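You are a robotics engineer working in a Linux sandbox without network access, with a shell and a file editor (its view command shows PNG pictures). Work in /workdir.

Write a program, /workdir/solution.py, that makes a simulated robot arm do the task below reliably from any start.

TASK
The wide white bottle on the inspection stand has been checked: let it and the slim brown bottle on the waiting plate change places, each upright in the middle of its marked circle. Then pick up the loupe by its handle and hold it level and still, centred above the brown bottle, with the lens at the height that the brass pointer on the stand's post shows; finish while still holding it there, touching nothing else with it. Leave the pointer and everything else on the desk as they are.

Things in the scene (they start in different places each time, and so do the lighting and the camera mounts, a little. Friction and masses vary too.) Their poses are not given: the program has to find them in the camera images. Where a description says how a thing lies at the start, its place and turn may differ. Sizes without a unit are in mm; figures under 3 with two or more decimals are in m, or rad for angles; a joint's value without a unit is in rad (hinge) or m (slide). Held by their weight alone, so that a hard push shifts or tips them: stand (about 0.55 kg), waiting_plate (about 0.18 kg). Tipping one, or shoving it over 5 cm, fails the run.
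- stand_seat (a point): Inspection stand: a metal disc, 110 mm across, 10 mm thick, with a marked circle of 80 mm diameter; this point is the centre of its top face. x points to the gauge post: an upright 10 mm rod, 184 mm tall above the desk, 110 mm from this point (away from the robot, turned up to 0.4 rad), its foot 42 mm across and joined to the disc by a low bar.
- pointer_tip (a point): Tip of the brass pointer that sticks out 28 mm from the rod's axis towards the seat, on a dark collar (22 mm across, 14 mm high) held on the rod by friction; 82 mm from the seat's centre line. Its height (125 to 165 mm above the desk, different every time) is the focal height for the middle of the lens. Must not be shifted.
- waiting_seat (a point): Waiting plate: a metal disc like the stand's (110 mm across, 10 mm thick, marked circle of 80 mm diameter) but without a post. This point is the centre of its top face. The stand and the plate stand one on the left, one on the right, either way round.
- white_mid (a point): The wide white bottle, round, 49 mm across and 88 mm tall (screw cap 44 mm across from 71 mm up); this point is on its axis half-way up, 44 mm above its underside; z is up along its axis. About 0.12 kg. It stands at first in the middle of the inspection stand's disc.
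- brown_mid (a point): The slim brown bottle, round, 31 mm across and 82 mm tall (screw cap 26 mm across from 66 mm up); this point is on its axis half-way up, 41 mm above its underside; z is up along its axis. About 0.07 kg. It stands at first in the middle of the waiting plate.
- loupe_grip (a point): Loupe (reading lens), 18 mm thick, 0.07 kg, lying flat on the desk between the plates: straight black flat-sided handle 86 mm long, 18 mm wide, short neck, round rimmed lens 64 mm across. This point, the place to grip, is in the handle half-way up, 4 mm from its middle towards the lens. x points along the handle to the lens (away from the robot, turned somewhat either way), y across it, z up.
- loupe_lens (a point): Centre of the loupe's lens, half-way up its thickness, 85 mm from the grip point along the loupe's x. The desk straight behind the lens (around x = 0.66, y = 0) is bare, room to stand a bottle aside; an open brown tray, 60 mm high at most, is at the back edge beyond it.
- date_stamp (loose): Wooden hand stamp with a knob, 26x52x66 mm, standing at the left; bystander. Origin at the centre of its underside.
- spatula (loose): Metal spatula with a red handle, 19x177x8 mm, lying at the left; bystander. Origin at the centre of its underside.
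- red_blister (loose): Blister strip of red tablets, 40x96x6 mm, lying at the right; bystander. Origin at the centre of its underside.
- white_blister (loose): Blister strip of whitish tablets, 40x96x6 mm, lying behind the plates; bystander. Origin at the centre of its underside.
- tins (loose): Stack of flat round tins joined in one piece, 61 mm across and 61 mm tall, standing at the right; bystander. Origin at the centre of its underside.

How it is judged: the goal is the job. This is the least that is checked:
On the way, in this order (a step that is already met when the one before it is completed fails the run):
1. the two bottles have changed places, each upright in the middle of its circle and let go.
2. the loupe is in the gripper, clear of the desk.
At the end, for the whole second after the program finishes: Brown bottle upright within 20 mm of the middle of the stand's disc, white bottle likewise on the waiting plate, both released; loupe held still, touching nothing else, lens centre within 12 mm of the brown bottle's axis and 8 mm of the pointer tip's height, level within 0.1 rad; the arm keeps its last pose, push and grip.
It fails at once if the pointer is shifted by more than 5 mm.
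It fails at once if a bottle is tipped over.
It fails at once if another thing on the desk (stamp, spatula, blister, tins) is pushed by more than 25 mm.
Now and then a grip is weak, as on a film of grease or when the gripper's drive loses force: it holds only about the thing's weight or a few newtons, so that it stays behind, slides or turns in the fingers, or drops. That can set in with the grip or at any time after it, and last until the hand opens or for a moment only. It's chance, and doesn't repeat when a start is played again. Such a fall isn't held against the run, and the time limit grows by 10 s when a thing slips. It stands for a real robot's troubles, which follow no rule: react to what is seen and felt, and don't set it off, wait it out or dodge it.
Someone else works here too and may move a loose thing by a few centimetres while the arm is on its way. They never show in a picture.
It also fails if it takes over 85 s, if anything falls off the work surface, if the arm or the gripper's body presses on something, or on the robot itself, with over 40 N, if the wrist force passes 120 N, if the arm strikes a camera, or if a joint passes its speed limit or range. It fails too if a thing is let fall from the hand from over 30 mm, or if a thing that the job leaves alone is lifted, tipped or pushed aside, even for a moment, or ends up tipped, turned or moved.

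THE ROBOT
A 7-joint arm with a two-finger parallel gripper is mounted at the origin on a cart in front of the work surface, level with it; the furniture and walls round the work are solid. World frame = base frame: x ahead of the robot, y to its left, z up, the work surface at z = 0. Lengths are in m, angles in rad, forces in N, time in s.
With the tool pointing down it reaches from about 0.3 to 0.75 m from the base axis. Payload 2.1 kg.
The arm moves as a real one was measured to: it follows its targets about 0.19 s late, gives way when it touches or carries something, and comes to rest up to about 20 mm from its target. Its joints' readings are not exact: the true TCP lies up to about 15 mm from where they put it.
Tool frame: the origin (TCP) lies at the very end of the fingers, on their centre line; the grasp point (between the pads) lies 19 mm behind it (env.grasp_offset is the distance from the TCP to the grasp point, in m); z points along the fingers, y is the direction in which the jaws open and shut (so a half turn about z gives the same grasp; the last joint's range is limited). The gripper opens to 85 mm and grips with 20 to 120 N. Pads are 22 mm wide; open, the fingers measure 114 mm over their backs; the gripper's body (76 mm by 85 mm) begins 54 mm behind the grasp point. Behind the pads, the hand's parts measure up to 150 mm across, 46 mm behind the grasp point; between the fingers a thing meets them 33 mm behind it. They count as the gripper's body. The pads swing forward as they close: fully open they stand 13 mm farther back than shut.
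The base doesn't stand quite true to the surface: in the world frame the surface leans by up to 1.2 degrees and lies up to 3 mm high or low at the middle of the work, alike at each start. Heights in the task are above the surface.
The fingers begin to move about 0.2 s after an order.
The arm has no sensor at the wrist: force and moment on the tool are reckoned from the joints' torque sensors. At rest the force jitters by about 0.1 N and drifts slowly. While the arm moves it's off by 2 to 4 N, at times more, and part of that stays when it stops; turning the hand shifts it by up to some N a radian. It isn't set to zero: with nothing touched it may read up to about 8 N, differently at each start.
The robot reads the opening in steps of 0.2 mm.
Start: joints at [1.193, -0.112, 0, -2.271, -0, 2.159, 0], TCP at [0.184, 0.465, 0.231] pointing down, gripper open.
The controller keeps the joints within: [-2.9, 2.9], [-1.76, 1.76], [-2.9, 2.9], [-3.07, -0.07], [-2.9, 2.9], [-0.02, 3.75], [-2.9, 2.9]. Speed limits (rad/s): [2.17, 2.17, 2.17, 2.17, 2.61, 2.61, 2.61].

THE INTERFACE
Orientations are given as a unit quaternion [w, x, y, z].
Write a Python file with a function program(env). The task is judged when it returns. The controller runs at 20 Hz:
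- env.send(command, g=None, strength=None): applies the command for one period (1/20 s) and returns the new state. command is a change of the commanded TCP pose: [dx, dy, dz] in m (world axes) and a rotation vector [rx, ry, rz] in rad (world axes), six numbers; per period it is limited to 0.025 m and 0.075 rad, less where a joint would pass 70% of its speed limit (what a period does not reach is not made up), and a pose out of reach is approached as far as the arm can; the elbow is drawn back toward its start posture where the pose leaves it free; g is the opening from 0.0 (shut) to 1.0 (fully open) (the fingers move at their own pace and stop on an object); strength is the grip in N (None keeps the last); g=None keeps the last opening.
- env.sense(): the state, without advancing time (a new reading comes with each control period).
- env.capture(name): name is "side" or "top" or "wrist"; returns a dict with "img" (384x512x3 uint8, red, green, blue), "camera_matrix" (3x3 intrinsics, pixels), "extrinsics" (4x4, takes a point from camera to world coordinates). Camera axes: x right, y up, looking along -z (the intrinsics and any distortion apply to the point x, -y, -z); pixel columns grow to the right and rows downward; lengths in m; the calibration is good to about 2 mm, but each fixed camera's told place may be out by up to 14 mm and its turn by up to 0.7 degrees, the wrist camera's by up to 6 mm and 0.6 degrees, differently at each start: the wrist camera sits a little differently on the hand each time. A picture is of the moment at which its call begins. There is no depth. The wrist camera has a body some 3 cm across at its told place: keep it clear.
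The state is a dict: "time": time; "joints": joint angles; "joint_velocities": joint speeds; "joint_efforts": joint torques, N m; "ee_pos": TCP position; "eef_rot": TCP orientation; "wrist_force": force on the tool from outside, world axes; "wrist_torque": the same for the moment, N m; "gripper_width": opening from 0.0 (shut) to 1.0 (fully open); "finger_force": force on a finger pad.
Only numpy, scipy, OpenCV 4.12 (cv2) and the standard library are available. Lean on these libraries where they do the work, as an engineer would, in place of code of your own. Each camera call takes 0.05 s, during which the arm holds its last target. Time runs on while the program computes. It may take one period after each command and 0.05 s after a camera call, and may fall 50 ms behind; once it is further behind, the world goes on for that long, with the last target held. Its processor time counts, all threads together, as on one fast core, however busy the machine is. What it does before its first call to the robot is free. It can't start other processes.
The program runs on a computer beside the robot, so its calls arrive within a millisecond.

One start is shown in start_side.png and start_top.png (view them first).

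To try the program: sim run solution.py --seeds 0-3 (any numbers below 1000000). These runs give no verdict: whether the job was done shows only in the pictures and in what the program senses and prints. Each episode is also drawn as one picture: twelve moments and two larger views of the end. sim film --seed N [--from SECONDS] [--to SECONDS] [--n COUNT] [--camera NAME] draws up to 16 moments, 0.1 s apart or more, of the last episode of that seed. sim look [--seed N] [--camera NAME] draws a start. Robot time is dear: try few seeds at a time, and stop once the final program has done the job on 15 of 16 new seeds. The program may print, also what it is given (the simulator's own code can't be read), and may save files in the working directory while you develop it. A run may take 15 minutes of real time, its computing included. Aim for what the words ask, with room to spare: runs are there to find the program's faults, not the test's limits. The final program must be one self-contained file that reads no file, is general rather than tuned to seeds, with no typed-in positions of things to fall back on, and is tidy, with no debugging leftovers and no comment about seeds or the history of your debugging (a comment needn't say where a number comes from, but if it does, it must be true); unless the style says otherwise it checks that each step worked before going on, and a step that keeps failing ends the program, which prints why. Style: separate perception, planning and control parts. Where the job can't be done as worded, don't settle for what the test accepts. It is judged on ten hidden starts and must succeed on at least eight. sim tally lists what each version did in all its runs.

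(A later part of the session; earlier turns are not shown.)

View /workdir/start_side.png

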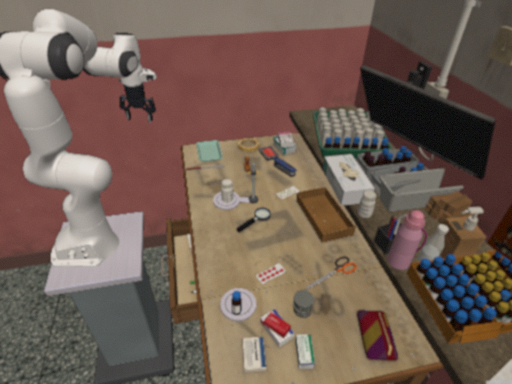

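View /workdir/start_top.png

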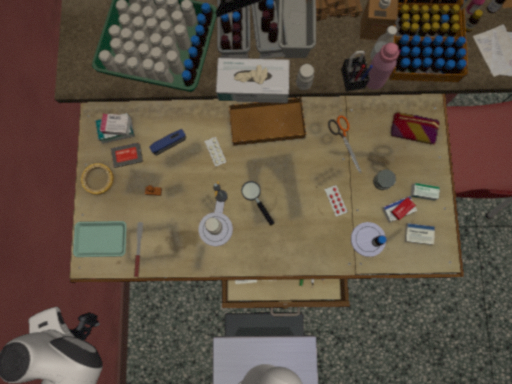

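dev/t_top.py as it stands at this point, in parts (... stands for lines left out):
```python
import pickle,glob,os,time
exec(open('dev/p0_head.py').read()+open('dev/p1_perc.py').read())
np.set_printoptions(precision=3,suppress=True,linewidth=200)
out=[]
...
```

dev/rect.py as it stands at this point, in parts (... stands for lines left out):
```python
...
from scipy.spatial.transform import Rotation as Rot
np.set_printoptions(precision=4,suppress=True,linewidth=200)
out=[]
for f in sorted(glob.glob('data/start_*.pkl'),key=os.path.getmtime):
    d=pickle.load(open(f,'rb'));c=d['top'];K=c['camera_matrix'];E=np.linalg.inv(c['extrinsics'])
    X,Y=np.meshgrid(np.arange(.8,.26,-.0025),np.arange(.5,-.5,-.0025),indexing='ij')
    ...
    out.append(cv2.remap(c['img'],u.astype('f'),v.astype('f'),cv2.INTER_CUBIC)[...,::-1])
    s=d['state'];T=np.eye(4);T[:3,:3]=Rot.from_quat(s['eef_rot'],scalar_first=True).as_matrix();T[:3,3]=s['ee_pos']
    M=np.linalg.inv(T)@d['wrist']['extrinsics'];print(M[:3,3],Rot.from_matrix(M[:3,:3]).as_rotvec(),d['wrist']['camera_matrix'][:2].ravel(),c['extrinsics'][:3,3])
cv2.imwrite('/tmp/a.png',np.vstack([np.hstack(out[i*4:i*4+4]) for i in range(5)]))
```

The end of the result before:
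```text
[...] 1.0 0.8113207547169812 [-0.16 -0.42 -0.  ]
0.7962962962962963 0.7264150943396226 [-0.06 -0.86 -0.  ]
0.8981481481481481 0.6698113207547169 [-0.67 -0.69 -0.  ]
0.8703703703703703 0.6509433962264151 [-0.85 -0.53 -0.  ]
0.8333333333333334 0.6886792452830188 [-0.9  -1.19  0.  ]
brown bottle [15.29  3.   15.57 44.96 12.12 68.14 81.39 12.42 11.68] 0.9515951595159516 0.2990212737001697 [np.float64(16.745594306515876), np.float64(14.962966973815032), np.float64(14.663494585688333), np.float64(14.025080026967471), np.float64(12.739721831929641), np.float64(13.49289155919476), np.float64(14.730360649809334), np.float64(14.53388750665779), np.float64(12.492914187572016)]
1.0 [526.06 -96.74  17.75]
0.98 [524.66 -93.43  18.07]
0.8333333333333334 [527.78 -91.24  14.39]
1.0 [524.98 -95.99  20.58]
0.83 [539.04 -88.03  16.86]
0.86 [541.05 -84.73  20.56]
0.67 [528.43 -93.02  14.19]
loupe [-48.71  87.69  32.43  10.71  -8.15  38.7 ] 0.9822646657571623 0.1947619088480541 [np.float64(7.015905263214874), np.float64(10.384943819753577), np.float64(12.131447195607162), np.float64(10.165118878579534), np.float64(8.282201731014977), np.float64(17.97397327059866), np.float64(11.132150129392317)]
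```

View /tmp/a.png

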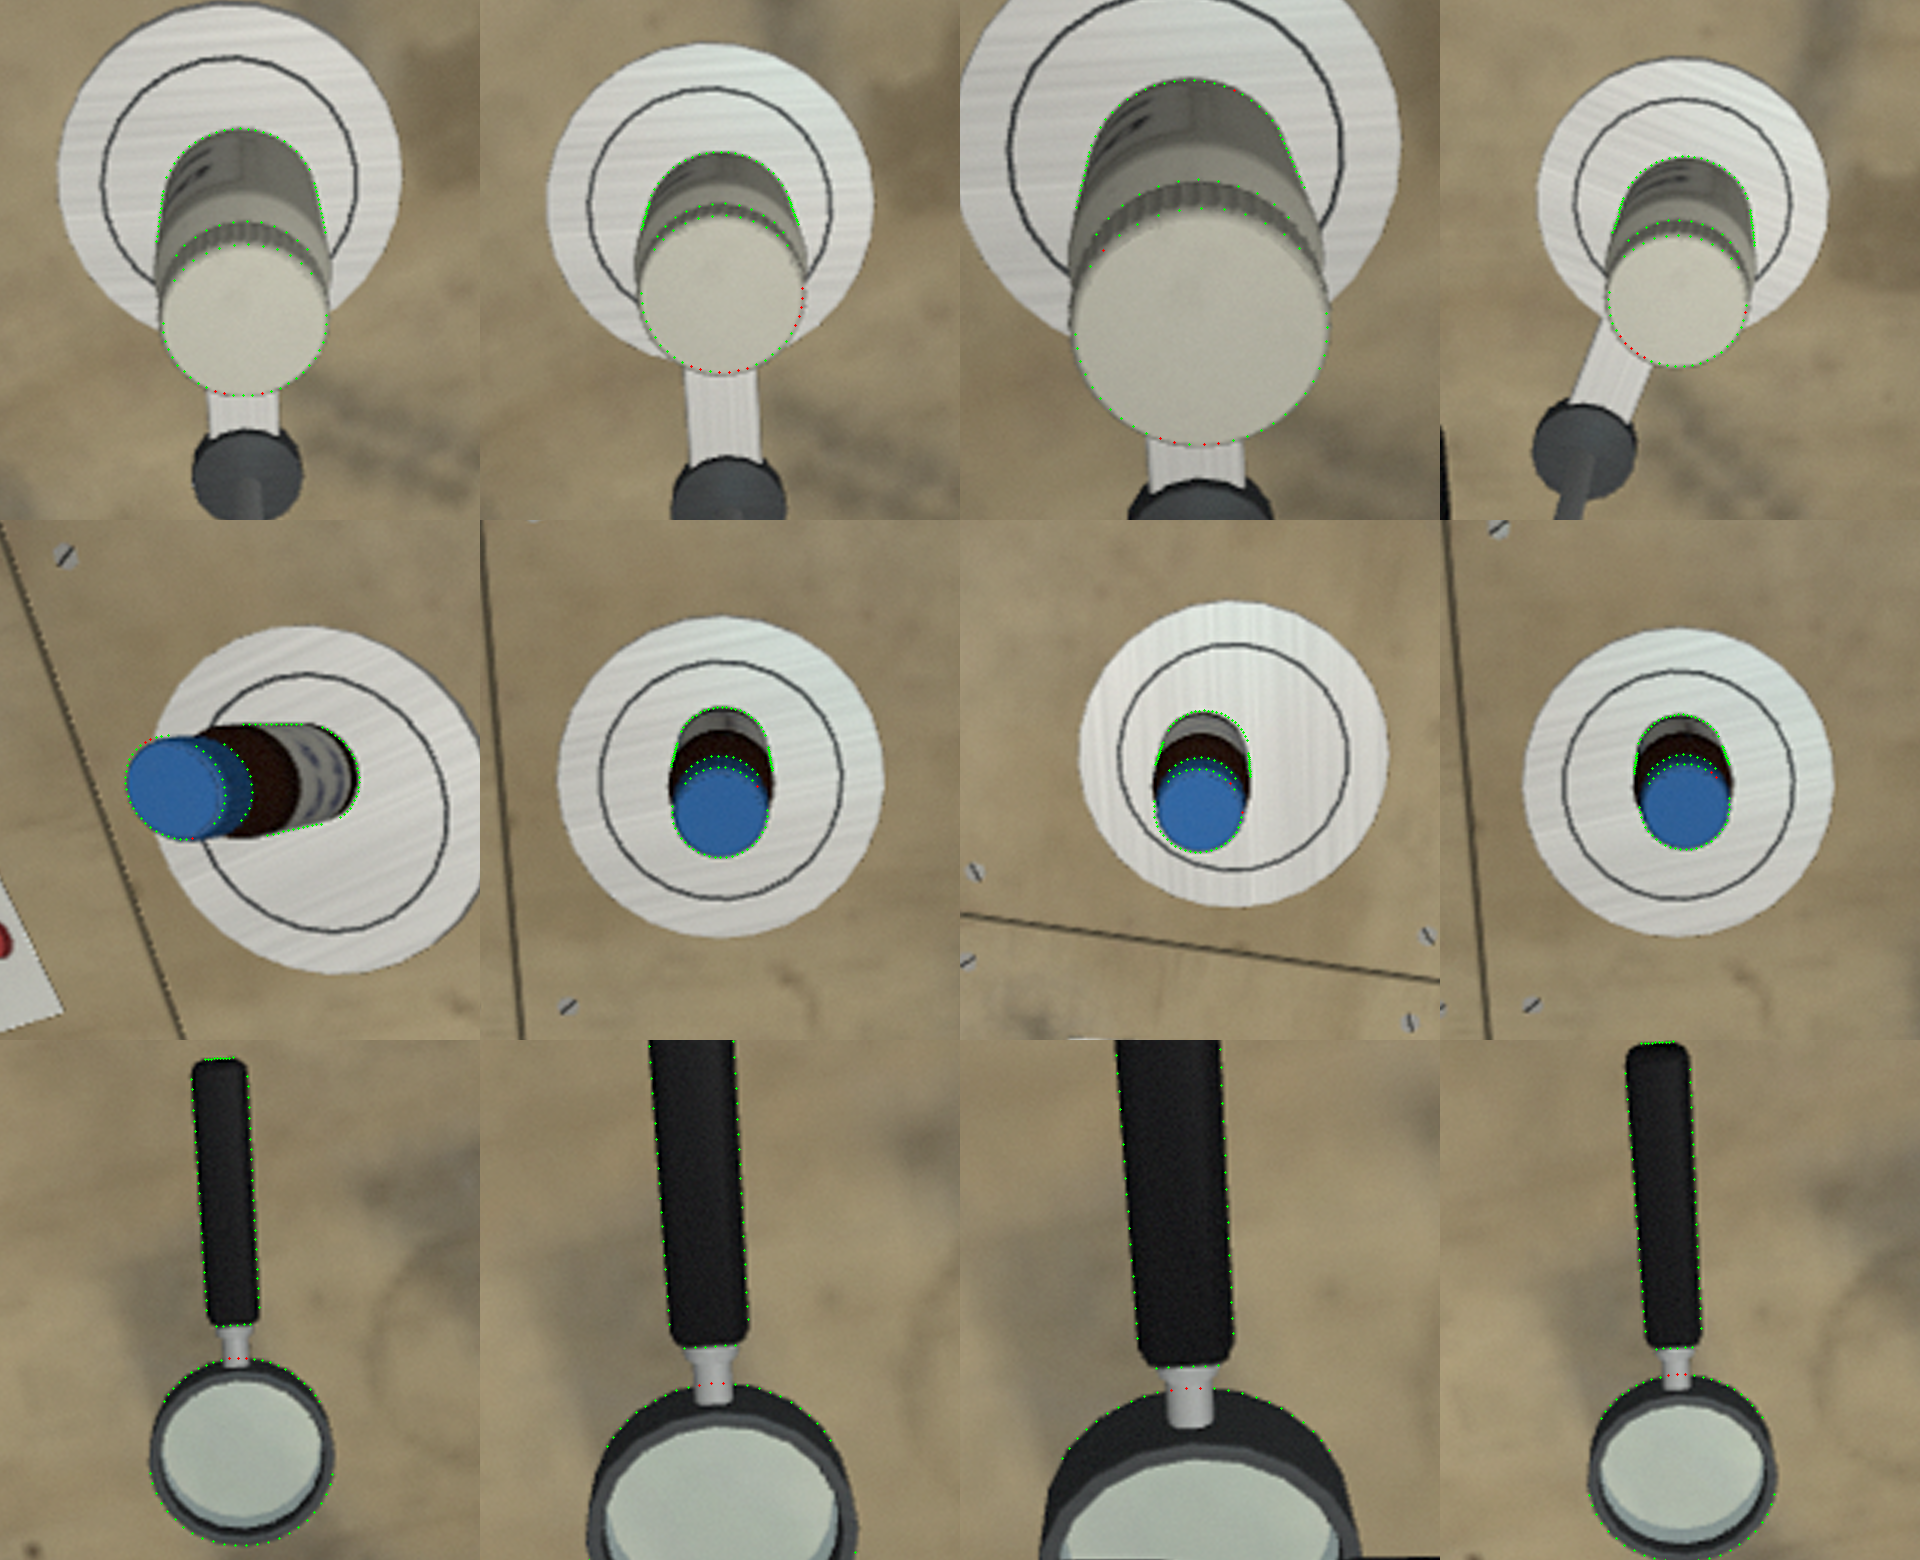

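```bash
cd /workdir; python3 - <<'E'
s=open('dev/p1_perc.py').read()
a=s.index('        rounding = 0.001\n');b=s.index('    return outline',a)
s=s[:a]+'''        heel, top, radius = 0.004, shape.height - 0.0007, shape.cap_radius - 0.0007  # rounded corners
        body = cylinder_edges(eye, 0, shape.radius, heel, shape.shoulder, ANY, (24, 12, 0))
        cap = cylinder_edges(eye, 0, radius, shape.cap_start + 0.001, top, ANY, (12, 3, 28))
        rim = arc_edge((0, 0, top), radius - 0.0004, BRIGHT_INSIDE, 12, np.arctan2(eye[1], eye[0]), 1.0)
        return np.vstack([not_behind(body, eye, 0, radius, shape.cap_start, top), cap, rim])
'''+s[b:]
a=s.index('def open_pads_outline');b=s.index('# ------',a)
s=s[:a]+'''def open_pads_outline(eye):
    """The ends of the fully open pads as the wrist camera sees them, in the tool frame."""
    near, end, edges = -0.0095, -0.0163, []
    for side in (1, -1):
        y = side * MAX_OPENING / 2
        strokes = [[(near, y + side * 0.007, end), (near, y + side * 0.001, end)],
                   [(near + 0.002, y, end), (near + 0.016, y, end)]]
        edges += [line_edge(*stroke[::-side], DARK_INSIDE, 12) for stroke in strokes]
    return np.vstack(edges)


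'''+s[b:]
s=s.replace("""line_edge((x, 0.005, z), (x, -0.005, z), DARK_INSIDE, 10)])""","""line_edge((x, 0.005, z), (x, -0.005, z), DARK_INSIDE, 10),
                      line_edge((neck, -0.005, 0.008), (neck, 0.005, 0.008), DARK_INSIDE, 10)])""")
s=s.replace("    x, z = grazing(eye[0], HANDLE_ENDS[0], -1)\n","    x, z = grazing(eye[0], HANDLE_ENDS[0], -1)\n    neck = HANDLE_ENDS[1] - 0.001\n")
s+='''# ----------------------------------------------------------------------------------------------
# Perception: the wrist camera and the scene
# ----------------------------------------------------------------------------------------------

class WristCamera:
    def __init__(self, env, arm):
        self.env, self.arm = env, arm
        self.told_mount = np.linalg.inv(arm.pose) @ env.capture("wrist")["extrinsics"]
        self.mount = self.told_mount

    def look(self, hide_fingers=True):
        """A view, with the tool's pose at that moment as its `hand`."""
        shot = self.env.capture("wrist")
        hand = shot["extrinsics"] @ np.linalg.inv(self.told_mount)
        view = View(shot, hand @ self.mount, hand)
        if hide_fingers:
            half, end = self.arm.opening / 2, -pad_setback(self.arm.opening)
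            pad = [(x, y, z) for x in (-0.012, 0.012) for y in (half - 0.001, half + 0.014)
                   for z in (end - 0.001, end - 0.04)]
            links = [(-0.014, half + 0.008, end - 0.03), (-0.02, 0.08, -0.055), (0.05, 0.09, -0.055),
                     (0.014, half, end - 0.035), (0.05, half, end - 0.035)]
            for side in (1, -1):
                for part in (pad, links):
                    view.hide(transform(hand, np.multiply(part, (1, side, 1))))
            view.hide(transform(hand, [(x, y, -0.07) for x in (-0.002, 0.03) for y in (-0.05, 0.05)]))
        return view

    def calibrate(self):
        """Correct the mount so that the open pads appear where they are; returns whether it worked."""
        view = self.look(hide_fingers=False)
        steps = np.linspace(-0.009, 0.009, 13)
        shifts = np.stack(np.meshgrid(steps, steps, steps), axis=-1).reshape(-1, 3)
        fit = view.search(open_pads_outline, [view.hand], shifts, (0.005, 0.005, 0.005, 0, 0, 0.006))
        if fit.quality > 0.7:
            self.mount = np.linalg.inv(fit.pose) @ view.camera
        return fit.quality > 0.7


@dataclass(eq=False)
class Thing:
    name: str
    outline: object
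    pose: np.ndarray
    shape: BottleShape = None


class Scene:
    """Where things are believed to be, and the measurements that keep that up to date."""

    SEEN = 0.55  # least quality of a fit that is believed

    def __init__(self, overview):
        stand, plate = overview.discs()
        self.stand = Thing("stand", disc_outline, stand)
        self.plate = Thing("waiting plate", disc_outline, plate)
        self.white = Thing(WHITE.name, bottle_outline(WHITE), stand, WHITE)
        self.brown = Thing(BROWN.name, bottle_outline(BROWN), plate, BROWN)
        self.loupe = Thing("loupe", loupe_outline, overview.loupe())
        self.lean = np.eye(4)  # of the desk, as the wrist camera sees it
        self.pointer_heights = []

    def level(self, position, yaw=0.0):
        return make_pose(position) @ self.lean @ upright((0, 0, 0), yaw)

    def desk_height(self, xy):
        """The leaning plane under the stand, bent to pass under the plate too."""
        stand, plate, normal = self.stand.pose[:3, 3], self.plate.pose[:3, 3], self.lean[:3, 2]
        span = (plate - stand)[:2]
        slope = -normal[:2] + span * (normal @ (plate - stand)) / (span @ span)
        return stand[2] - DISC_THICKNESS + (xy - stand[:2]) @ slope

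    def surface_height(self, xy):
        height = self.desk_height(xy)
        for disc in (self.stand, self.plate):
            on_disc = np.linalg.norm(xy - disc.pose[:2, 3], axis=-1) < DISC_RADIUS
            height = np.where(on_disc, disc.pose[2, 3], height)
        return height

    def obstacles(self, bottles):
        """Rows of x, y, radius and top for the post, the pointer and bottles given as (shape, pose)."""
        post = [(POST_OFFSET, 0, POST_TOP), (POST_OFFSET - POINTER_LENGTH, 0, POINTER_RANGE[1])]
        rows = [(x, y, radius, z) for (x, y, z), radius in zip(transform(self.stand.pose, post), (COLLAR_RADIUS, 0))]
        return np.array(rows + [(*pose[:2, 3], shape.radius, pose[2, 3] + shape.height) for shape, pose in bottles])

    def accept(self, thing, fit, least=SEEN):
        if fit.quality >= least:
            thing.pose = fit.pose
        return fit.quality >= least

    def see_disc(self, view, disc, radius=0.05, sink=0.01):
        guess = self.level(disc.pose[:3, 3], yaw_of(disc.pose))
        fit = view.search(disc_outline, [guess], flat_shifts(radius), (0.02, 0.02, sink, 0, 0, 0))
        return self.accept(disc, fit, 0.45)

    def see_post(self, view):
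        """From a view of the whole stand: its turn, the desk's lean and the pointer's height."""
        if not self.see_disc(view, self.stand):
            return False
        turns = [self.stand.pose @ upright((0, 0, 0), yaw) for yaw in np.linspace(-0.2, 0.2, 21)]
        stand = view.search(stand_outline, turns, np.zeros((1, 3)), (0.005, 0.005, 0.005, 0.02, 0.02, 0.1), 1)
        stand = view.fit(stand_outline, stand.pose, (0.005, 0.005, 0.005, 0.02, 0.02, 0.1))
        heights = np.arange(POINTER_RANGE[0] - 0.006, POINTER_RANGE[1] + 0.006, 0.001)
        pointer = view.search(pointer_outline, [stand.pose @ make_pose((POST_OFFSET, 0, 0))],
                              np.outer(heights, stand.pose[:3, 2]), (0.0005, 0.0005, 0.01, 0, 0, 0))
        brass = view.project(transform(pointer.pose, [(-x, 0, 0) for x in (0.014, 0.016, 0.018, 0.020)]))
        red, _, blue = cv2.remap(view.smooth, np.float32(brass[None]), None, cv2.INTER_LINEAR)[0].mean(axis=0)
        if min(stand.quality, pointer.quality) < self.SEEN or red < 1.6 * blue:
            return False
        self.stand.pose = stand.pose
        self.lean = make_pose((0, 0, 0), np.cross((0, 0, 1), stand.pose[:3, 2]))
        self.pointer_heights.append((np.linalg.inv(stand.pose) @ pointer.pose)[2, 3])
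        return True

    def see_bottle(self, view, bottle, radius=0.06):
        """Find a bottle that stands upright, on a disc or on the desk, near where it was."""
        for disc in (self.stand, self.plate):
            if flat_distance(disc.pose, bottle.pose) < DISC_RADIUS:
                self.see_disc(view, disc)
        shifts = flat_shifts(radius, 0.003)
        shifts[:, 2] = self.surface_height(bottle.pose[:2, 3] + shifts[:, :2]) - bottle.pose[2, 3]
        fit = view.search(bottle.outline, [self.level(bottle.pose[:3, 3])], shifts, (0.02, 0.02, 0.001, 0, 0, 0))
        return self.accept(bottle, fit)

    def see_loupe(self, view, radius=0.06, turn=0.6):
        xy = self.loupe.pose[:2, 3]
        position = (*xy, self.desk_height(xy) + LOUPE_HALF)
        guesses = [self.level(position, yaw_of(self.loupe.pose) + yaw) for yaw in np.arange(-turn, turn + 0.01, 0.1)]
        fit = view.search(loupe_outline, guesses, flat_shifts(radius), (0.02, 0.02, 0.005, 0, 0.01, 0.1))
        return self.accept(self.loupe, fit)


class Load:
    """A gripped thing's pose in the tool frame, watched for slipping."""

    def __init__(self, view, outline, pose, freedom, tolerance):
        self.outline, self.freedom, self.tolerance = outline, freedom, tolerance
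        self.in_hand = np.linalg.inv(view.hand) @ pose
        self.seen = True
        self.update(view)
        self.first = self.in_hand

    def update(self, view):
        fit = view.fit(self.outline, view.hand @ self.in_hand, self.freedom)
        self.seen = fit.quality >= Scene.SEEN
        if self.seen:
            self.in_hand = np.linalg.inv(view.hand) @ fit.pose

    def has_slipped(self, view):
        self.update(view)
        points, pixels, normals, _ = view.samples(self.outline, view.hand @ self.first)
        motion = view.hand @ self.in_hand @ np.linalg.inv(view.hand @ self.first)
        drift = np.abs(np.sum((view.project(transform(motion, points)) - pixels) * normals, axis=1))
        return not self.seen or drift[view.sees(pixels)].max() > self.tolerance

    def hand_for(self, pose):
        """The tool pose that brings the thing to `pose`."""
        return pose @ np.linalg.inv(self.in_hand)


'''
s=s.replace("""    def __init__(self, shot, camera):""","""    def __init__(self, shot, camera, hand=None):""").replace("        self.camera = camera\n","        self.camera, self.hand = camera, hand\n")
open('dev/p1_perc.py','w').write(s)

s=open('dev/p3_ctrl.py').read()
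a=s.index('    PERIOD, LAG');b=s.index('    def __init__')
s=s[:a]+'''    PERIOD, LAG = 0.05, 0.2
    ERROR_GAIN, TRIM_RATE = 0.7, 2.5  # the share of the error that is added, and that is learnt per second
    TRIM_LIMIT = np.array([0.03, 0.03, 0.03, 0.1, 0.1, 0.1])
    TOUCH_FORCE, JAM_FORCE = 6.0, 25.0

'''+s[b:]
a=s.index('    def step(');b=s.index('    def halt')
s=s[:a]+'''    def step(self, reference, learn=True, **gripper):
        """One control period. The trim learns only while the reference is nearly at rest."""
        self.state = self.env.sense()
        due = min(self.history, key=lambda entry: abs(entry[0] - (self.time + self.PERIOD - self.LAG)))[1]
        error, ahead = difference(due, self.pose), difference(reference, due)
        if learn and np.linalg.norm(ahead[:3]) < 0.008 and np.linalg.norm(ahead[3:]) < 0.03:
            elapsed = min(self.time - self.history[-1][0], self.PERIOD) + self.PERIOD
            self.trim = np.clip(self.trim + self.TRIM_RATE * elapsed * error, -self.TRIM_LIMIT, self.TRIM_LIMIT)
        push = self.ERROR_GAIN * np.clip(error, -self.TRIM_LIMIT / 3, self.TRIM_LIMIT / 3)
        change = difference(advanced(reference, self.trim + push), self.sent)
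        change /= max(1.0, np.linalg.norm(change[:3]) / 0.0245, np.linalg.norm(change[3:]) / 0.07)
        self.sent, self.reference = advanced(self.sent, change), reference
        self.state = self.env.send(change, **gripper)
        self.history.append((self.time, reference))
        self.forces.append(self.state["wrist_force"])

    def follow(self, path, duration, watch=None):
        """Run through path(0..1) with a smooth start and stop, calling `watch` after each period."""
        start, progress, rest = self.env.sense()["time"], 0.0, self.force
        while progress < 1:
            progress = min(1.0, (self.env.sense()["time"] + self.PERIOD - start) / duration)
            self.step(path((1 - np.cos(np.pi * progress)) / 2))
            if np.linalg.norm(self.force - rest) > self.JAM_FORCE:
                self.halt()
                raise Failure("the hand ran into something")
            if watch:
                watch()

    def move(self, goal, speed=0.25, watch=None):
        """A straight move at about this mean speed."""
        start = self.reference
        change = difference(goal, start)
        duration = max(np.linalg.norm(change[:3]) / speed, np.linalg.norm(change[3:]) / 0.7) + 0.25
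        self.follow(lambda share: advanced(start, share * change), duration, watch)

    def settle(self, tolerance=0.002, patience=1.2, watch=None):
        """Wait until the tool rests on the reference; 0.1 m of lever turns angles into lengths."""
        deadline = self.time + patience
        while True:
            before = self.pose
            self.step(self.reference)
            error, motion = (np.linalg.norm(difference(other, self.pose) * (1, 1, 1, 0.1, 0.1, 0.1))
                             for other in (self.reference, before))
            if watch:
                watch()
            if (error < tolerance and motion < tolerance / 3) or self.time > deadline:
                return

'''+s[b:]
a=s.index('    def touch_down');b=s.index('    def set_gripper')
s=s[:a]+'''    def touch_down(self, travel, speed=0.03):
        """Sink until the tool is stopped or pushed back, then ease off; returns whether it was."""
        start, rest, heights = self.reference, self.force[2], []
        for depth in np.arange(speed * self.PERIOD, travel + 2 * speed * self.LAG, speed * self.PERIOD):
            self.step(shifted(start, (0, 0, -depth)), learn=False)
            heights.append(self.pose[2, 3])
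            stopped = heights[-1] - self.reference[2, 3] > 0.009 and np.ptp(heights[-3:]) < 0.0005
            if stopped or np.mean([f[2] for f in self.forces][-2:]) - rest > self.TOUCH_FORCE:
                self.step(shifted(start, (0, 0, heights[-1] - start[2, 3] - 0.001)), learn=False)
                return True
        return False

'''+s[b:]
open('dev/p3_ctrl.py','w').write(s)
E
cat > dev/p2_plan.py <<'E'
# ----------------------------------------------------------------------------------------------
# Planning
# ----------------------------------------------------------------------------------------------

# Seen from above: circles of x, y and radius in the tool frame, each with its height above the TCP.
HAND_PARTS = np.array([(0, -0.036, 0.042, 0), (0, 0, 0.042, 0), (0, 0.036, 0.042, 0), (-0.072, 0, 0.025, 0.12)])
LOUPE_PARTS = np.vstack([HAND_PARTS, (LENS_OFFSET, 0, LENS_RADIUS, -0.005)])


def clearance(xy, yaw, height, parts, obstacles):
    """Least horizontal gap between the parts and the obstacles that reach up to them."""
    gap = np.full(xy.shape[:-1], np.inf)
    cos, sin = np.cos(yaw), np.sin(yaw)
    for x, y, radius, above in parts:
        px, py = xy[..., 0] + cos * x - sin * y, xy[..., 1] + sin * x + cos * y
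        for ox, oy, size, top in obstacles:
            if height + above < top + 0.012:
                gap = np.minimum(gap, np.sqrt((px - ox) ** 2 + (py - oy) ** 2) - radius - size)
    return gap


class Planner:
    """Routes and free places on the overview's plan, which is lined up with the measured discs."""

    REACH = (0.32, 0.74)
    MARGIN = 0.025  # the gap to obstacles that is aimed for

    def __init__(self, overview, scene, rough_discs):
        self.scene = scene
        bare = overview.bare_desk()
        self.room_map = np.float32(cv2.distanceTransform(np.uint8(bare), cv2.DIST_L2, 5) * overview.CELL)
        self.desk_front = overview.xy[np.argmax(bare.mean(axis=1) > 0.5), 0, 0]
        rough, true = ([complex(*pose[:2, 3]) for pose in pair]
                       for pair in (rough_discs, (scene.stand.pose, scene.plate.pose)))
        self.scale = (rough[1] - rough[0]) / (true[1] - true[0])
        self.offset = rough[0] - self.scale * true[0]

    def on_plan(self, xy):
        point = (xy[..., 0] + 1j * xy[..., 1]) * self.scale + self.offset
        return np.stack([point.real, point.imag], axis=-1)

    def room(self, xy):
        """Distance to the nearest thing on the desk, for a 2-D array of points."""
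        return Overview.sample(self.room_map, self.on_plan(xy))

    def route(self, start, goal, parts, obstacles, radius):
        """The cheapest of a family of curves for the tool: its cost, and its points' x and y.

        Keeping clear of obstacles comes first; then the load should stay over bare desk, away from
        the edge, where it can be set down at once and comes to no harm if it is dropped.
        """
        a, b = start[:2, 3], goal[:2, 3]
        along = (b - a) / max(np.linalg.norm(b - a), 1e-6)
        offsets = np.array([ahead * (b - a) + aside * np.array([-along[1], along[0]]) for ahead in (-0.3, 0, 0.3)
                            for aside in (-0.28, -0.2, -0.12, -0.05, 0, 0.05, 0.12, 0.2, 0.28)])
        first, second = np.repeat(offsets, len(offsets), axis=0), np.tile(offsets, (len(offsets), 1))
        t = np.linspace(0, 1, 30)[:, None]
        curves = a + t * (b - a) + 3 * t * (1 - t) * ((1 - t) * first[:, None] + t * second[:, None])
        yaws = yaw_of(start) + t[:, 0] * difference(goal, start)[5]
        gap = clearance(curves, yaws, min(start[2, 3], goal[2, 3]), parts, obstacles).min(axis=1)
        reach = np.linalg.norm(curves, axis=2)
        hazard = (np.clip((radius + 0.012 - self.room(curves)) / 0.015, 0, 1)
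                  + np.clip((self.desk_front + 0.05 - self.on_plan(curves)[..., 0]) / 0.008, 0, None)
                  + np.clip(np.maximum(self.REACH[0] - reach, reach - self.REACH[1]) / 0.002, 0, None))
        lengths = np.linalg.norm(np.diff(curves, axis=1), axis=2)
        cost = (np.sum(lengths * (1 + 4 * hazard[:, 1:]), axis=1) + 100 * np.clip(self.MARGIN - gap, 0, None)
                + 0.3 * np.linalg.norm(np.diff(curves, 2, axis=1), axis=2).sum(axis=1) * len(t) / 6)
        cost[gap < 0.003] = np.inf
        return cost.min(), curves[np.argmin(cost)]

    def path(self, start, goal, parts, obstacles, radius):
        """The route as a function from the share of its length to the tool's pose, and that length."""
        cost, curve = self.route(start, goal, parts, obstacles, radius)
        if not np.isfinite(cost):
            raise Failure("there is no clear way for the hand")
        run = np.r_[0, np.cumsum(np.linalg.norm(np.diff(curve, axis=0), axis=1))]
        change = difference(goal, start)

        def pose_at(share):
            pose = advanced(start, share * change)
            pose[:2, 3] = [np.interp(share * run[-1], run, axis) for axis in curve.T]
            return pose
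        return pose_at, run[-1]

    def free_places(self, centre, extent, room):
        """Points of bare desk round a centre that have this much room, and how much each has."""
        steps = np.arange(-extent, extent, 0.008)
        xy = centre + np.stack(np.meshgrid(steps, steps), axis=-1)
        rooms, reach = self.room(xy), np.linalg.norm(xy, axis=2)
        free = (rooms > room) & (reach > self.REACH[0] + 0.06) & (reach < self.REACH[1] - 0.03)
        free &= self.on_plan(xy)[..., 0] > self.desk_front + 0.06
        return xy[free], rooms[free]

    def parking_place(self, yaw):
        """Where the white bottle waits: roomy, between the discs, and cheap for all three carries."""
        scene = self.scene
        stand, plate = scene.stand.pose, scene.plate.pose
        xy, rooms = self.free_places((stand[:2, 3] + plate[:2, 3]) / 2, 0.25, WHITE.radius + 0.02)
        gaps = clearance(xy, yaw, 0.04, HAND_PARTS, scene.obstacles([(BROWN, stand), (BROWN, plate)]))
        merit = np.minimum(rooms, 0.075) - 0.1 * sum(np.linalg.norm(xy - p[:2, 3], axis=1) for p in (stand, plate))
        merit[(gaps < self.MARGIN) | ((xy[:, 1] - stand[1, 3]) * (xy[:, 1] - plate[1, 3]) > 0)] = -np.inf
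        options = []
        while len(options) < 10 and np.isfinite(merit).any():
            best = np.argmax(merit)
            place = scene.level((*xy[best], scene.desk_height(xy[best])))
            carries = [(WHITE, stand, place, (BROWN, plate)), (BROWN, plate, stand, (WHITE, place)),
                       (WHITE, place, plate, (BROWN, stand))]
            cost = sum(self.route(hand_pose((*a[:2, 3], 0.05), yaw), hand_pose((*b[:2, 3], 0.05), yaw),
                                  HAND_PARTS, scene.obstacles([other]), shape.radius)[0]
                       for shape, a, b, other in carries)
            options.append((cost - 15 * min(rooms[best], 0.075), place))
            merit[np.linalg.norm(xy - xy[best], axis=1) < 0.06] = -np.inf
        cost, place = min(options, key=lambda option: option[0], default=(np.inf, None))
        if not np.isfinite(cost):
            raise Failure("there is no free place to stand a bottle aside")
        return place

    def nearest_footing(self, xy, radius):
        """The nearest point at which a bottle stands wholly on a disc or on bare desk."""
        places = list(self.free_places(xy, 0.12, radius + 0.008)[0])
        for disc in (self.scene.stand, self.scene.plate):
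            offset = xy - disc.pose[:2, 3]
            inside = DISC_RADIUS - radius - 0.008
            places.append(disc.pose[:2, 3] + offset * inside / max(inside, np.linalg.norm(offset)))
        return min(places, key=lambda place: np.linalg.norm(place - xy))


E
cat > dev/p4_job.py <<'E'
# ----------------------------------------------------------------------------------------------
# The job
# ----------------------------------------------------------------------------------------------

class Retry(Exception):
    """The present attempt at a step has gone wrong, but another one may work."""


class Job:
    TRAVEL_HEIGHT = 0.225  # of the empty hand: above the post
    CARRY_HEIGHT = 0.030  # of a carried bottle's underside: above the loupe and the discs
    CARRY_SPEED = 0.14
    GRIP_DEPTH = 0.044  # of the TCP below a bottle's top
    GRIP_FORCE = 70.0
    ATTEMPTS = 5

    def __init__(self, env):
        self.env = env
        self.arm = Arm(env)
        self.camera = WristCamera(env, self.arm)
        self.overview = Overview(env.capture("top"))
        self.scene = Scene(self.overview)
        self.planner = self.load = None

    def run(self):
        scene = self.scene
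        self.survey()
        parking = Thing("parking place", None, self.planner.parking_place(self.yaw))
        self.shift_bottle(scene.white, parking)
        self.shift_bottle(scene.brown, scene.stand)
        self.shift_bottle(scene.white, scene.plate)
        self.repeat("holding the loupe over the brown bottle", self.present_loupe)

    def say(self, text):
        print(f"{self.arm.time:5.1f} s  {text}")

    def repeat(self, name, step, *arguments):
        for _ in range(self.ATTEMPTS):
            try:
                return step(*arguments)
            except Retry as trouble:
                self.say(f"{name}: {trouble}")
        raise Failure(f"{name} failed {self.ATTEMPTS} times")

    # Moving the empty hand and looking

    @property
    def yaw(self):
        """The hand faces the post, so that its narrow side is the one nearest to the pointer."""
        return yaw_of(self.scene.stand.pose)

    def hand_at(self, position, yaw):
        return self.scene.level(position) @ hand_pose((0, 0, 0), yaw)

    def hover(self, xy, yaw, tilt=0.0):
        """Rise, cross above everything to a point and take a picture there."""
        arm, height = self.arm, self.TRAVEL_HEIGHT + max(0.0, self.scene.stand.pose[2, 3] - DISC_THICKNESS)
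        if arm.reference[2, 3] < height - 0.015:
            arm.move(shifted(arm.reference, (0, 0, height - arm.reference[2, 3])), 0.3)
        arm.move(hand_pose((*xy, height), yaw, tilt), 0.3)
        arm.settle(0.008, 0.5)
        return self.camera.look()

    def survey(self):
        """Calibrate the wrist camera; measure the plate, the stand and the pointer's height."""
        scene, rough = self.scene, (self.scene.stand.pose, self.scene.plate.pose)
        sidesteps = iter(2 * [(0, 0), (-0.03, 0), (0, 0.03), (0, -0.03), (0.02, 0)])

        def measure_plate():
            self.hover(scene.plate.pose[:2, 3] + next(sidesteps), self.yaw)
            if not self.camera.calibrate():
                raise Retry("the pads are not seen clearly")
            if not scene.see_disc(self.camera.look(), scene.plate):
                raise Retry("it is not seen")

        def measure_stand():
            if not scene.see_post(self.hover(scene.stand.pose[:2, 3] + next(sidesteps), self.yaw, tilt=0.32)):
                raise Retry("the post or the pointer is not seen")

        self.repeat("measuring the waiting plate", measure_plate)
        sidesteps = iter([(0, 0), (-0.03, 0), (0, 0.03), (0, -0.03), (0.02, 0)])
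        self.repeat("measuring the stand", measure_stand)
        scene.white.pose, scene.brown.pose = scene.stand.pose, scene.plate.pose
        self.planner = Planner(self.overview, scene, rough)
        self.say(f"the pointer is {1000 * (np.mean(scene.pointer_heights) + DISC_THICKNESS):.1f} mm above the desk")

    # Gripping

    def grip(self, thing, grasp_pose, see, height, opening, width):
        """Line up `height` above a thing, sink round it while watching that it stays put, and close."""
        arm = self.arm
        above = shifted(grasp_pose(), (0, 0, height))
        arm.move(above)
        arm.settle(0.004, 0.6)
        if not see(self.camera.look()) or flat_distance(above, grasp_pose()) > 0.010:
            raise Retry("it is no longer where it was")

        def watch():
            fit = self.camera.look().fit(thing.outline, thing.pose, (0.005, 0.005, 0.002, 0, 0, 0.03))
            if fit.quality < Scene.SEEN or flat_distance(fit.pose, thing.pose) > 0.007:
                arm.halt()
                arm.move(above)
                raise Retry("it moved as the hand came down")
            thing.pose = fit.pose

        arm.set_gripper(opening, self.GRIP_FORCE, wait=False)
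        arm.move(grasp_pose(), 0.1, watch)
        arm.move(grasp_pose(), 0.1)
        arm.settle(0.002, 0.8, watch)
        arm.set_gripper(0.0)
        if abs(arm.opening - width) > 0.004:
            closed = arm.opening
            arm.set_gripper(opening)
            raise Retry(f"the fingers closed to {1000 * closed:.0f} mm")
        self.held_width = arm.opening

    def watch_load(self):
        if self.load.has_slipped(self.camera.look()) or self.arm.opening < self.held_width - 0.002:
            raise Retry("it slipped in the fingers")
        if self.arm.state["finger_force"] < 0.3 * self.GRIP_FORCE:
            raise Retry("the grip has lost its force")

    def carry(self, goal, parts, bottles, radius):
        path, length = self.planner.path(self.arm.reference, goal, parts, self.scene.obstacles(bottles), radius)
        turn = np.linalg.norm(difference(goal, self.arm.reference)[3:])
        self.arm.follow(path, max(length / self.CARRY_SPEED, turn / 0.4) + 0.3, self.watch_load)

    # The bottles

    def shift_bottle(self, bottle, place):
        self.repeat(f"moving the {bottle.name} to the {place.name}", self.try_shift, bottle, place)

    def try_shift(self, bottle, place):
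        arm, scene, shape = self.arm, self.scene, bottle.shape
        other = scene.brown if bottle is scene.white else scene.white
        opening = min(MAX_OPENING, 2 * shape.radius + 0.036)

        def grasp_pose():
            return self.hand_at(transform(bottle.pose, (0, 0, shape.height - self.GRIP_DEPTH)), self.yaw)

        arm.set_gripper(MAX_OPENING, wait=False)
        if not scene.see_bottle(self.hover(bottle.pose[:2, 3], self.yaw), bottle, 0.08):
            raise Retry("it is not seen standing upright")
        self.grip(bottle, grasp_pose, lambda view: scene.see_bottle(view, bottle),
                  self.GRIP_DEPTH + 0.02, opening, 2 * shape.radius)
        self.load = load = Load(self.camera.look(), bottle.outline, bottle.pose,
                                (0.002, 0.002, 0.002, 0.02, 0.02, 0), tolerance=5.0)
        in_hand_yaw = yaw_of(bottle.pose)

        def hand_over(xy, height):
            return load.hand_for(scene.level((*xy, height), in_hand_yaw))

        try:
            xy = bottle.pose[:2, 3]
            arm.move(hand_over(xy, scene.desk_height(xy) + self.CARRY_HEIGHT), 0.1, self.watch_load)
            xy = place.pose[:2, 3]
            self.carry(hand_over(xy, scene.desk_height(xy) + self.CARRY_HEIGHT),
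                       HAND_PARTS, [(other.shape, other.pose)], shape.radius)
            arm.settle(0.005, 0.6, self.watch_load)
            if place.outline:
                view = self.camera.look()
                view.hide(view.samples(bottle.outline, view.hand @ load.in_hand)[0])
                scene.see_disc(view, place, sink=0.002)
            arm.move(hand_over(place.pose[:2, 3], place.pose[2, 3] + 0.009), 0.08, self.watch_load)
            arm.settle(0.002, 0.8, self.watch_load)
        except Retry:
            self.rescue_bottle(bottle, opening)
            raise
        self.set_down(bottle, 0.02, opening)
        if not scene.see_bottle(self.camera.look(), bottle):
            raise Retry("it is not seen standing after the release")
        miss = flat_distance(bottle.pose, place.pose)
        if miss > (0.008 if place.outline else 0.02):
            raise Retry(f"it stands {1000 * miss:.0f} mm off")
        self.say(f"the {bottle.name} stands on the {place.name}, {1000 * miss:.1f} mm from the middle")

    def set_down(self, bottle, travel, opening):
        """Lower the bottle until it stands, let go and rise just clear of it."""
        arm = self.arm
        if travel and not arm.touch_down(travel):
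            raise Failure(f"nothing was felt under the {bottle.name}")
        bottle.pose = arm.pose @ self.load.in_hand
        arm.set_gripper(opening)
        arm.move(shifted(arm.reference, (0, 0, self.GRIP_DEPTH + 0.025)), 0.15)
        arm.set_gripper(MAX_OPENING, wait=False)
        arm.settle(0.008, 0.4)

    def rescue_bottle(self, bottle, opening):
        """The grip is failing: stop and stand the bottle on the nearest sound footing."""
        arm, load = self.arm, self.load
        arm.halt()
        if arm.opening < 2 * bottle.shape.cap_radius - 0.004:
            return self.set_down(bottle, 0, opening)
        load.update(self.camera.look())
        xy = (arm.pose @ load.in_hand)[:2, 3]
        footing = self.planner.nearest_footing(xy, bottle.shape.radius)
        if np.linalg.norm(footing - xy) > 0.007:
            arm.move(shifted(arm.reference, (*(footing - xy), 0)), 0.1)
        gap = (arm.reference @ load.first)[2, 3] - self.scene.surface_height(footing)
        self.set_down(bottle, max(gap, 0) + 0.01, opening)

    # The loupe

    def pick_loupe(self):
        arm, scene, loupe = self.arm, self.scene, self.scene.loupe

        def grasp_pose():
            return self.hand_at(transform(loupe.pose, (0, 0, 0.003 - LOUPE_HALF)), yaw_of(loupe.pose))

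        arm.set_gripper(MAX_OPENING, wait=False)
        if not scene.see_loupe(self.hover(transform(loupe.pose, (0.03, 0, 0))[:2], yaw_of(loupe.pose))):
            raise Retry("it is not seen")
        self.grip(loupe, grasp_pose, lambda view: scene.see_loupe(view, 0.02, 0.1), 0.075, 0.044, 2 * LOUPE_HALF)
        self.load = Load(self.camera.look(), handle_outline, loupe.pose, (0.002, 0.002, 0.0005, 0, 0.03, 0.03),
                         tolerance=2.5)

    def present_loupe(self):
        arm, scene = self.arm, self.scene
        self.pick_loupe()
        load, height = self.load, np.mean(scene.pointer_heights)
        bottles = [(bottle.shape, bottle.pose) for bottle in (scene.white, scene.brown)]
        centre = (np.linalg.inv(scene.stand.pose) @ scene.brown.pose)[:2, 3]
        side = np.sign(scene.plate.pose[1, 3] - scene.stand.pose[1, 3])

        def hand_with_lens_at(xy):
            return load.hand_for(scene.stand.pose @ make_pose((xy[0] - LENS_OFFSET, xy[1], height)))

        try:
            beside = hand_with_lens_at((0.025, side * 0.09))
            arm.move(shifted(arm.reference, (0, 0, beside[2, 3] - arm.reference[2, 3])), 0.12, self.watch_load)
            self.carry(beside, LOUPE_PARTS, bottles, 0.0)
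            arm.settle(0.005, 0.5, self.watch_load)
            view = self.camera.look()
            view.hide(view.samples(handle_outline, view.hand @ load.in_hand)[0])
            if scene.see_bottle(view, scene.brown):
                centre = (np.linalg.inv(scene.stand.pose) @ scene.brown.pose)[:2, 3]
            for _ in range(2):
                arm.move(hand_with_lens_at(centre), 0.1, self.watch_load)
                arm.settle(0.0012, 1.2, self.watch_load)
                view = self.camera.look()
                view.hide(view.samples(handle_outline, view.hand @ load.in_hand)[0])
                scene.see_disc(view, scene.stand, 0.008, sink=0.002)
        except Retry:
            self.rescue_loupe()
            raise
        lens = np.linalg.inv(scene.stand.pose) @ arm.pose @ load.in_hand @ make_pose((LENS_OFFSET, 0, 0))
        self.say(f"the lens is {1000 * np.linalg.norm(lens[:2, 3] - centre):.1f} mm from the bottle's axis, "
                 f"{1000 * (lens[2, 3] - height):+.1f} mm from the pointer's height, tilted {tilt_of(lens):.3f} rad")

    def rescue_loupe(self):
        self.arm.halt()
        raise Failure("loupe slipped")


def program(env):
    try:
        Job(env).run()
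    except Failure as reason:
        print(f"Stopped: {reason}")
E
cat > dev/rec.py <<'E'


import pickle, traceback, time as _time
_program = program
def program(env):
    rec = dict(steps=[], views=[], extra={}); 
    _step, _look, _fit, _search, _init = Arm.step, WristCamera.look, View.fit, View.search, Job.__init__
    def step(self, *a, **k):
        _step(self, *a, **k); rec['steps'].append((self.reference, self.state, self.trim.copy()))
    def look(self, *a, **k):
        v = _look(self, *a, **k); v.fits = []; v.depth = 0
        import sys
        rec['views'].append(dict(t=env.sense()['time'], by=sys._getframe(1).f_code.co_name, img=v.image, K=v.intrinsics, camera=v.camera, hand=v.hand, hidden=v.hidden, fits=v.fits, w=self.arm.opening)); return v
    def name(o): return o.__name__ if not o.__closure__ else o.__closure__[0].cell_contents.name
    def fit(self, o, *a, **k):
        f = _fit(self, o, *a, **k)
        if getattr(self, 'depth', 1) == 0: self.fits.append((name(o), f.pose, f.quality))
        return f
    def search(self, o, *a, **k):
        self.depth = 1; f = _search(self, o, *a, **k); self.depth = 0
        self.fits.append((name(o), f.pose, f.quality)); return f
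    def init(self, e):
        rec['job'] = self; rec['extra']['side0'] = e.capture('side'); rec['extra']['top0'] = e.capture('top'); _init(self, e)
    Arm.step, WristCamera.look, View.fit, View.search, Job.__init__ = step, look, fit, search, init
    try:
        _program(env)
    except Exception:
        print(traceback.format_exc())
    job = rec.pop('job')
    rec['extra']['side'] = [env.capture('side') for _ in range(4)]; rec['extra']['top'] = env.capture('top'); rec['extra']['end'] = env.sense()
    sc = job.scene
    rec['scene'] = dict(stand=sc.stand.pose, plate=sc.plate.pose, brown=sc.brown.pose, white=sc.white.pose, h=sc.pointer_heights, load=job.load and job.load.in_hand, mount=job.camera.mount)
    key = '%05d' % (int(rec['extra']['top0']['extrinsics'][0, 3] * 1e7) % 100000)
    print('rec', key)
    pickle.dump(rec, open('data/rec_%s.pkl' % key, 'wb'))
E
cat > dev/build.sh <<'E'
cd /workdir; cat dev/p0_head.py dev/p1_perc.py dev/p2_plan.py dev/p3_ctrl.py dev/p4_job.py > solution.py; cat solution.py dev/rec.py > dev/run.py
E
cat > dev/t_plan.py <<'E'
import pickle,glob,os,time
exec(open('solution.py').read())
out=[]
for f in sorted(glob.glob('data/start_*.pkl'),key=os.path.getmtime):
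    d=pickle.load(open(f,'rb'))
    o=Overview(d['top']);sc=Scene(o);t=time.process_time();pl=Planner(o,sc,(sc.stand.pose,sc.plate.pose));yaw=yaw_of(sc.stand.pose)
    pk=pl.parking_place(yaw);t=time.process_time()-t
    im=cv2.resize(np.uint8(np.clip(np.exp(o.plan)*130,0,255)),None,fx=2,fy=2)
    px=lambda P:np.int32(((P[...,:2]-o.ORIGIN)/o.CELL*2+.5)[...,::-1])
    S,P=sc.stand.pose,sc.plate.pose;L=[]
    for (sh,a,b,ot),col in zip([(WHITE,S,pk,(BROWN,P)),(BROWN,P,S,(WHITE,pk)),(WHITE,pk,P,(BROWN,S))],[(255,255,0),(255,0,0),(0,255,255)]):
        c,cu=pl.route(hand_pose((*a[:2,3],.07),yaw),hand_pose((*b[:2,3],.07),yaw),HAND_PARTS,sc.obstacles([ot]),sh.radius)
        cv2.polylines(im,[px(cu)],False,col);L.append((c,np.linalg.norm(np.diff(cu,axis=0),axis=1).sum(),clearance(cu,yaw,.07,HAND_PARTS,sc.obstacles([ot])).min()))
    cv2.circle(im,tuple(px(pk[:2,3]).tolist()),12,(0,255,0));print(round(t,2),pl.desk_front,np.round(L,3).tolist())
    out.append(im[::-1,::-1,::-1])
cv2.imwrite('/tmp/a.png',np.vstack([np.hstack(out[i*4:i*4+4]) for i in range(5)]))
E
sh dev/build.sh; python3 dev/t_plan.py
```

View /tmp/a.png

```text
0.19 0.348 [[0.538, 0.207, 0.025], [0.995, 0.387, 0.026], [0.658, 0.267, 0.025]]
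0.18 0.352 [[0.448, 0.134, 0.04], [1.07, 0.444, 0.03], [0.751, 0.379, 0.053]]
0.19 0.34 [[0.625, 0.303, 0.04], [1.055, 0.423, 0.032], [0.452, 0.127, 0.21]]
0.21 0.332 [[0.749, 0.411, 0.04], [1.202, 0.556, 0.026], [0.519, 0.188, 0.299]]
0.21 0.332 [[0.473, 0.177, 0.04], [1.039, 0.432, 0.03], [0.698, 0.323, 0.088]]
0.2 0.34 [[0.617, 0.283, 0.035], [1.082, 0.485, 0.026], [0.518, 0.182, 0.19]]
0.19 0.34 [[0.538, 0.196, 0.033], [0.999, 0.425, 0.028], [0.554, 0.239, 0.104]]
0.19 0.336 [[0.462, 0.145, 0.027], [1.045, 0.436, 0.038], [0.81, 0.372, 0.034]]
0.19 0.34 [[0.508, 0.198, 0.04], [1.168, 0.55, 0.032], [0.739, 0.341, 0.105]]
0.19 0.352 [[0.64, 0.304, 0.026], [1.099, 0.495, 0.036], [0.459, 0.13, 0.166]]
0.18 0.34 [[0.682, 0.371, 0.038], [1.1, 0.426, 0.03], [0.523, 0.145, 0.212]]
0.18 0.324 [[0.605, 0.313, 0.037], [0.997, 0.39, 0.03], [0.482, 0.132, 0.22]]
0.18 0.34 [[0.553, 0.208, 0.028], [1.089, 0.48, 0.026], [0.717, 0.34, 0.114]]
0.19 0.356 [[0.735, 0.347, 0.026], [1.279, 0.44, 0.03], [0.449, 0.125, 0.23]]
0.19 0.34 [[0.657, 0.331, 0.039], [0.998, 0.41, 0.029], [0.444, 0.126, 0.238]]
0.19 0.34 [[0.771, 0.417, 0.04], [1.192, 0.581, 0.026], [0.574, 0.204, 0.17]]
0.19 0.328 [[0.654, 0.318, 0.04], [1.086, 0.461, 0.028], [0.536, 0.206, 0.218]]
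0.18 0.328 [[0.477, 0.179, 0.04], [1.103, 0.454, 0.033], [0.723, 0.341, 0.102]]
0.16 0.34400000000000003 [[0.67, 0.332, 0.028], [1.274, 0.438, 0.04], [0.626, 0.274, 0.232]]
0.15 0.352 [[0.786, 0.472, 0.04], [1.088, 0.445, 0.039], [0.453, 0.126, 0.32]]
```

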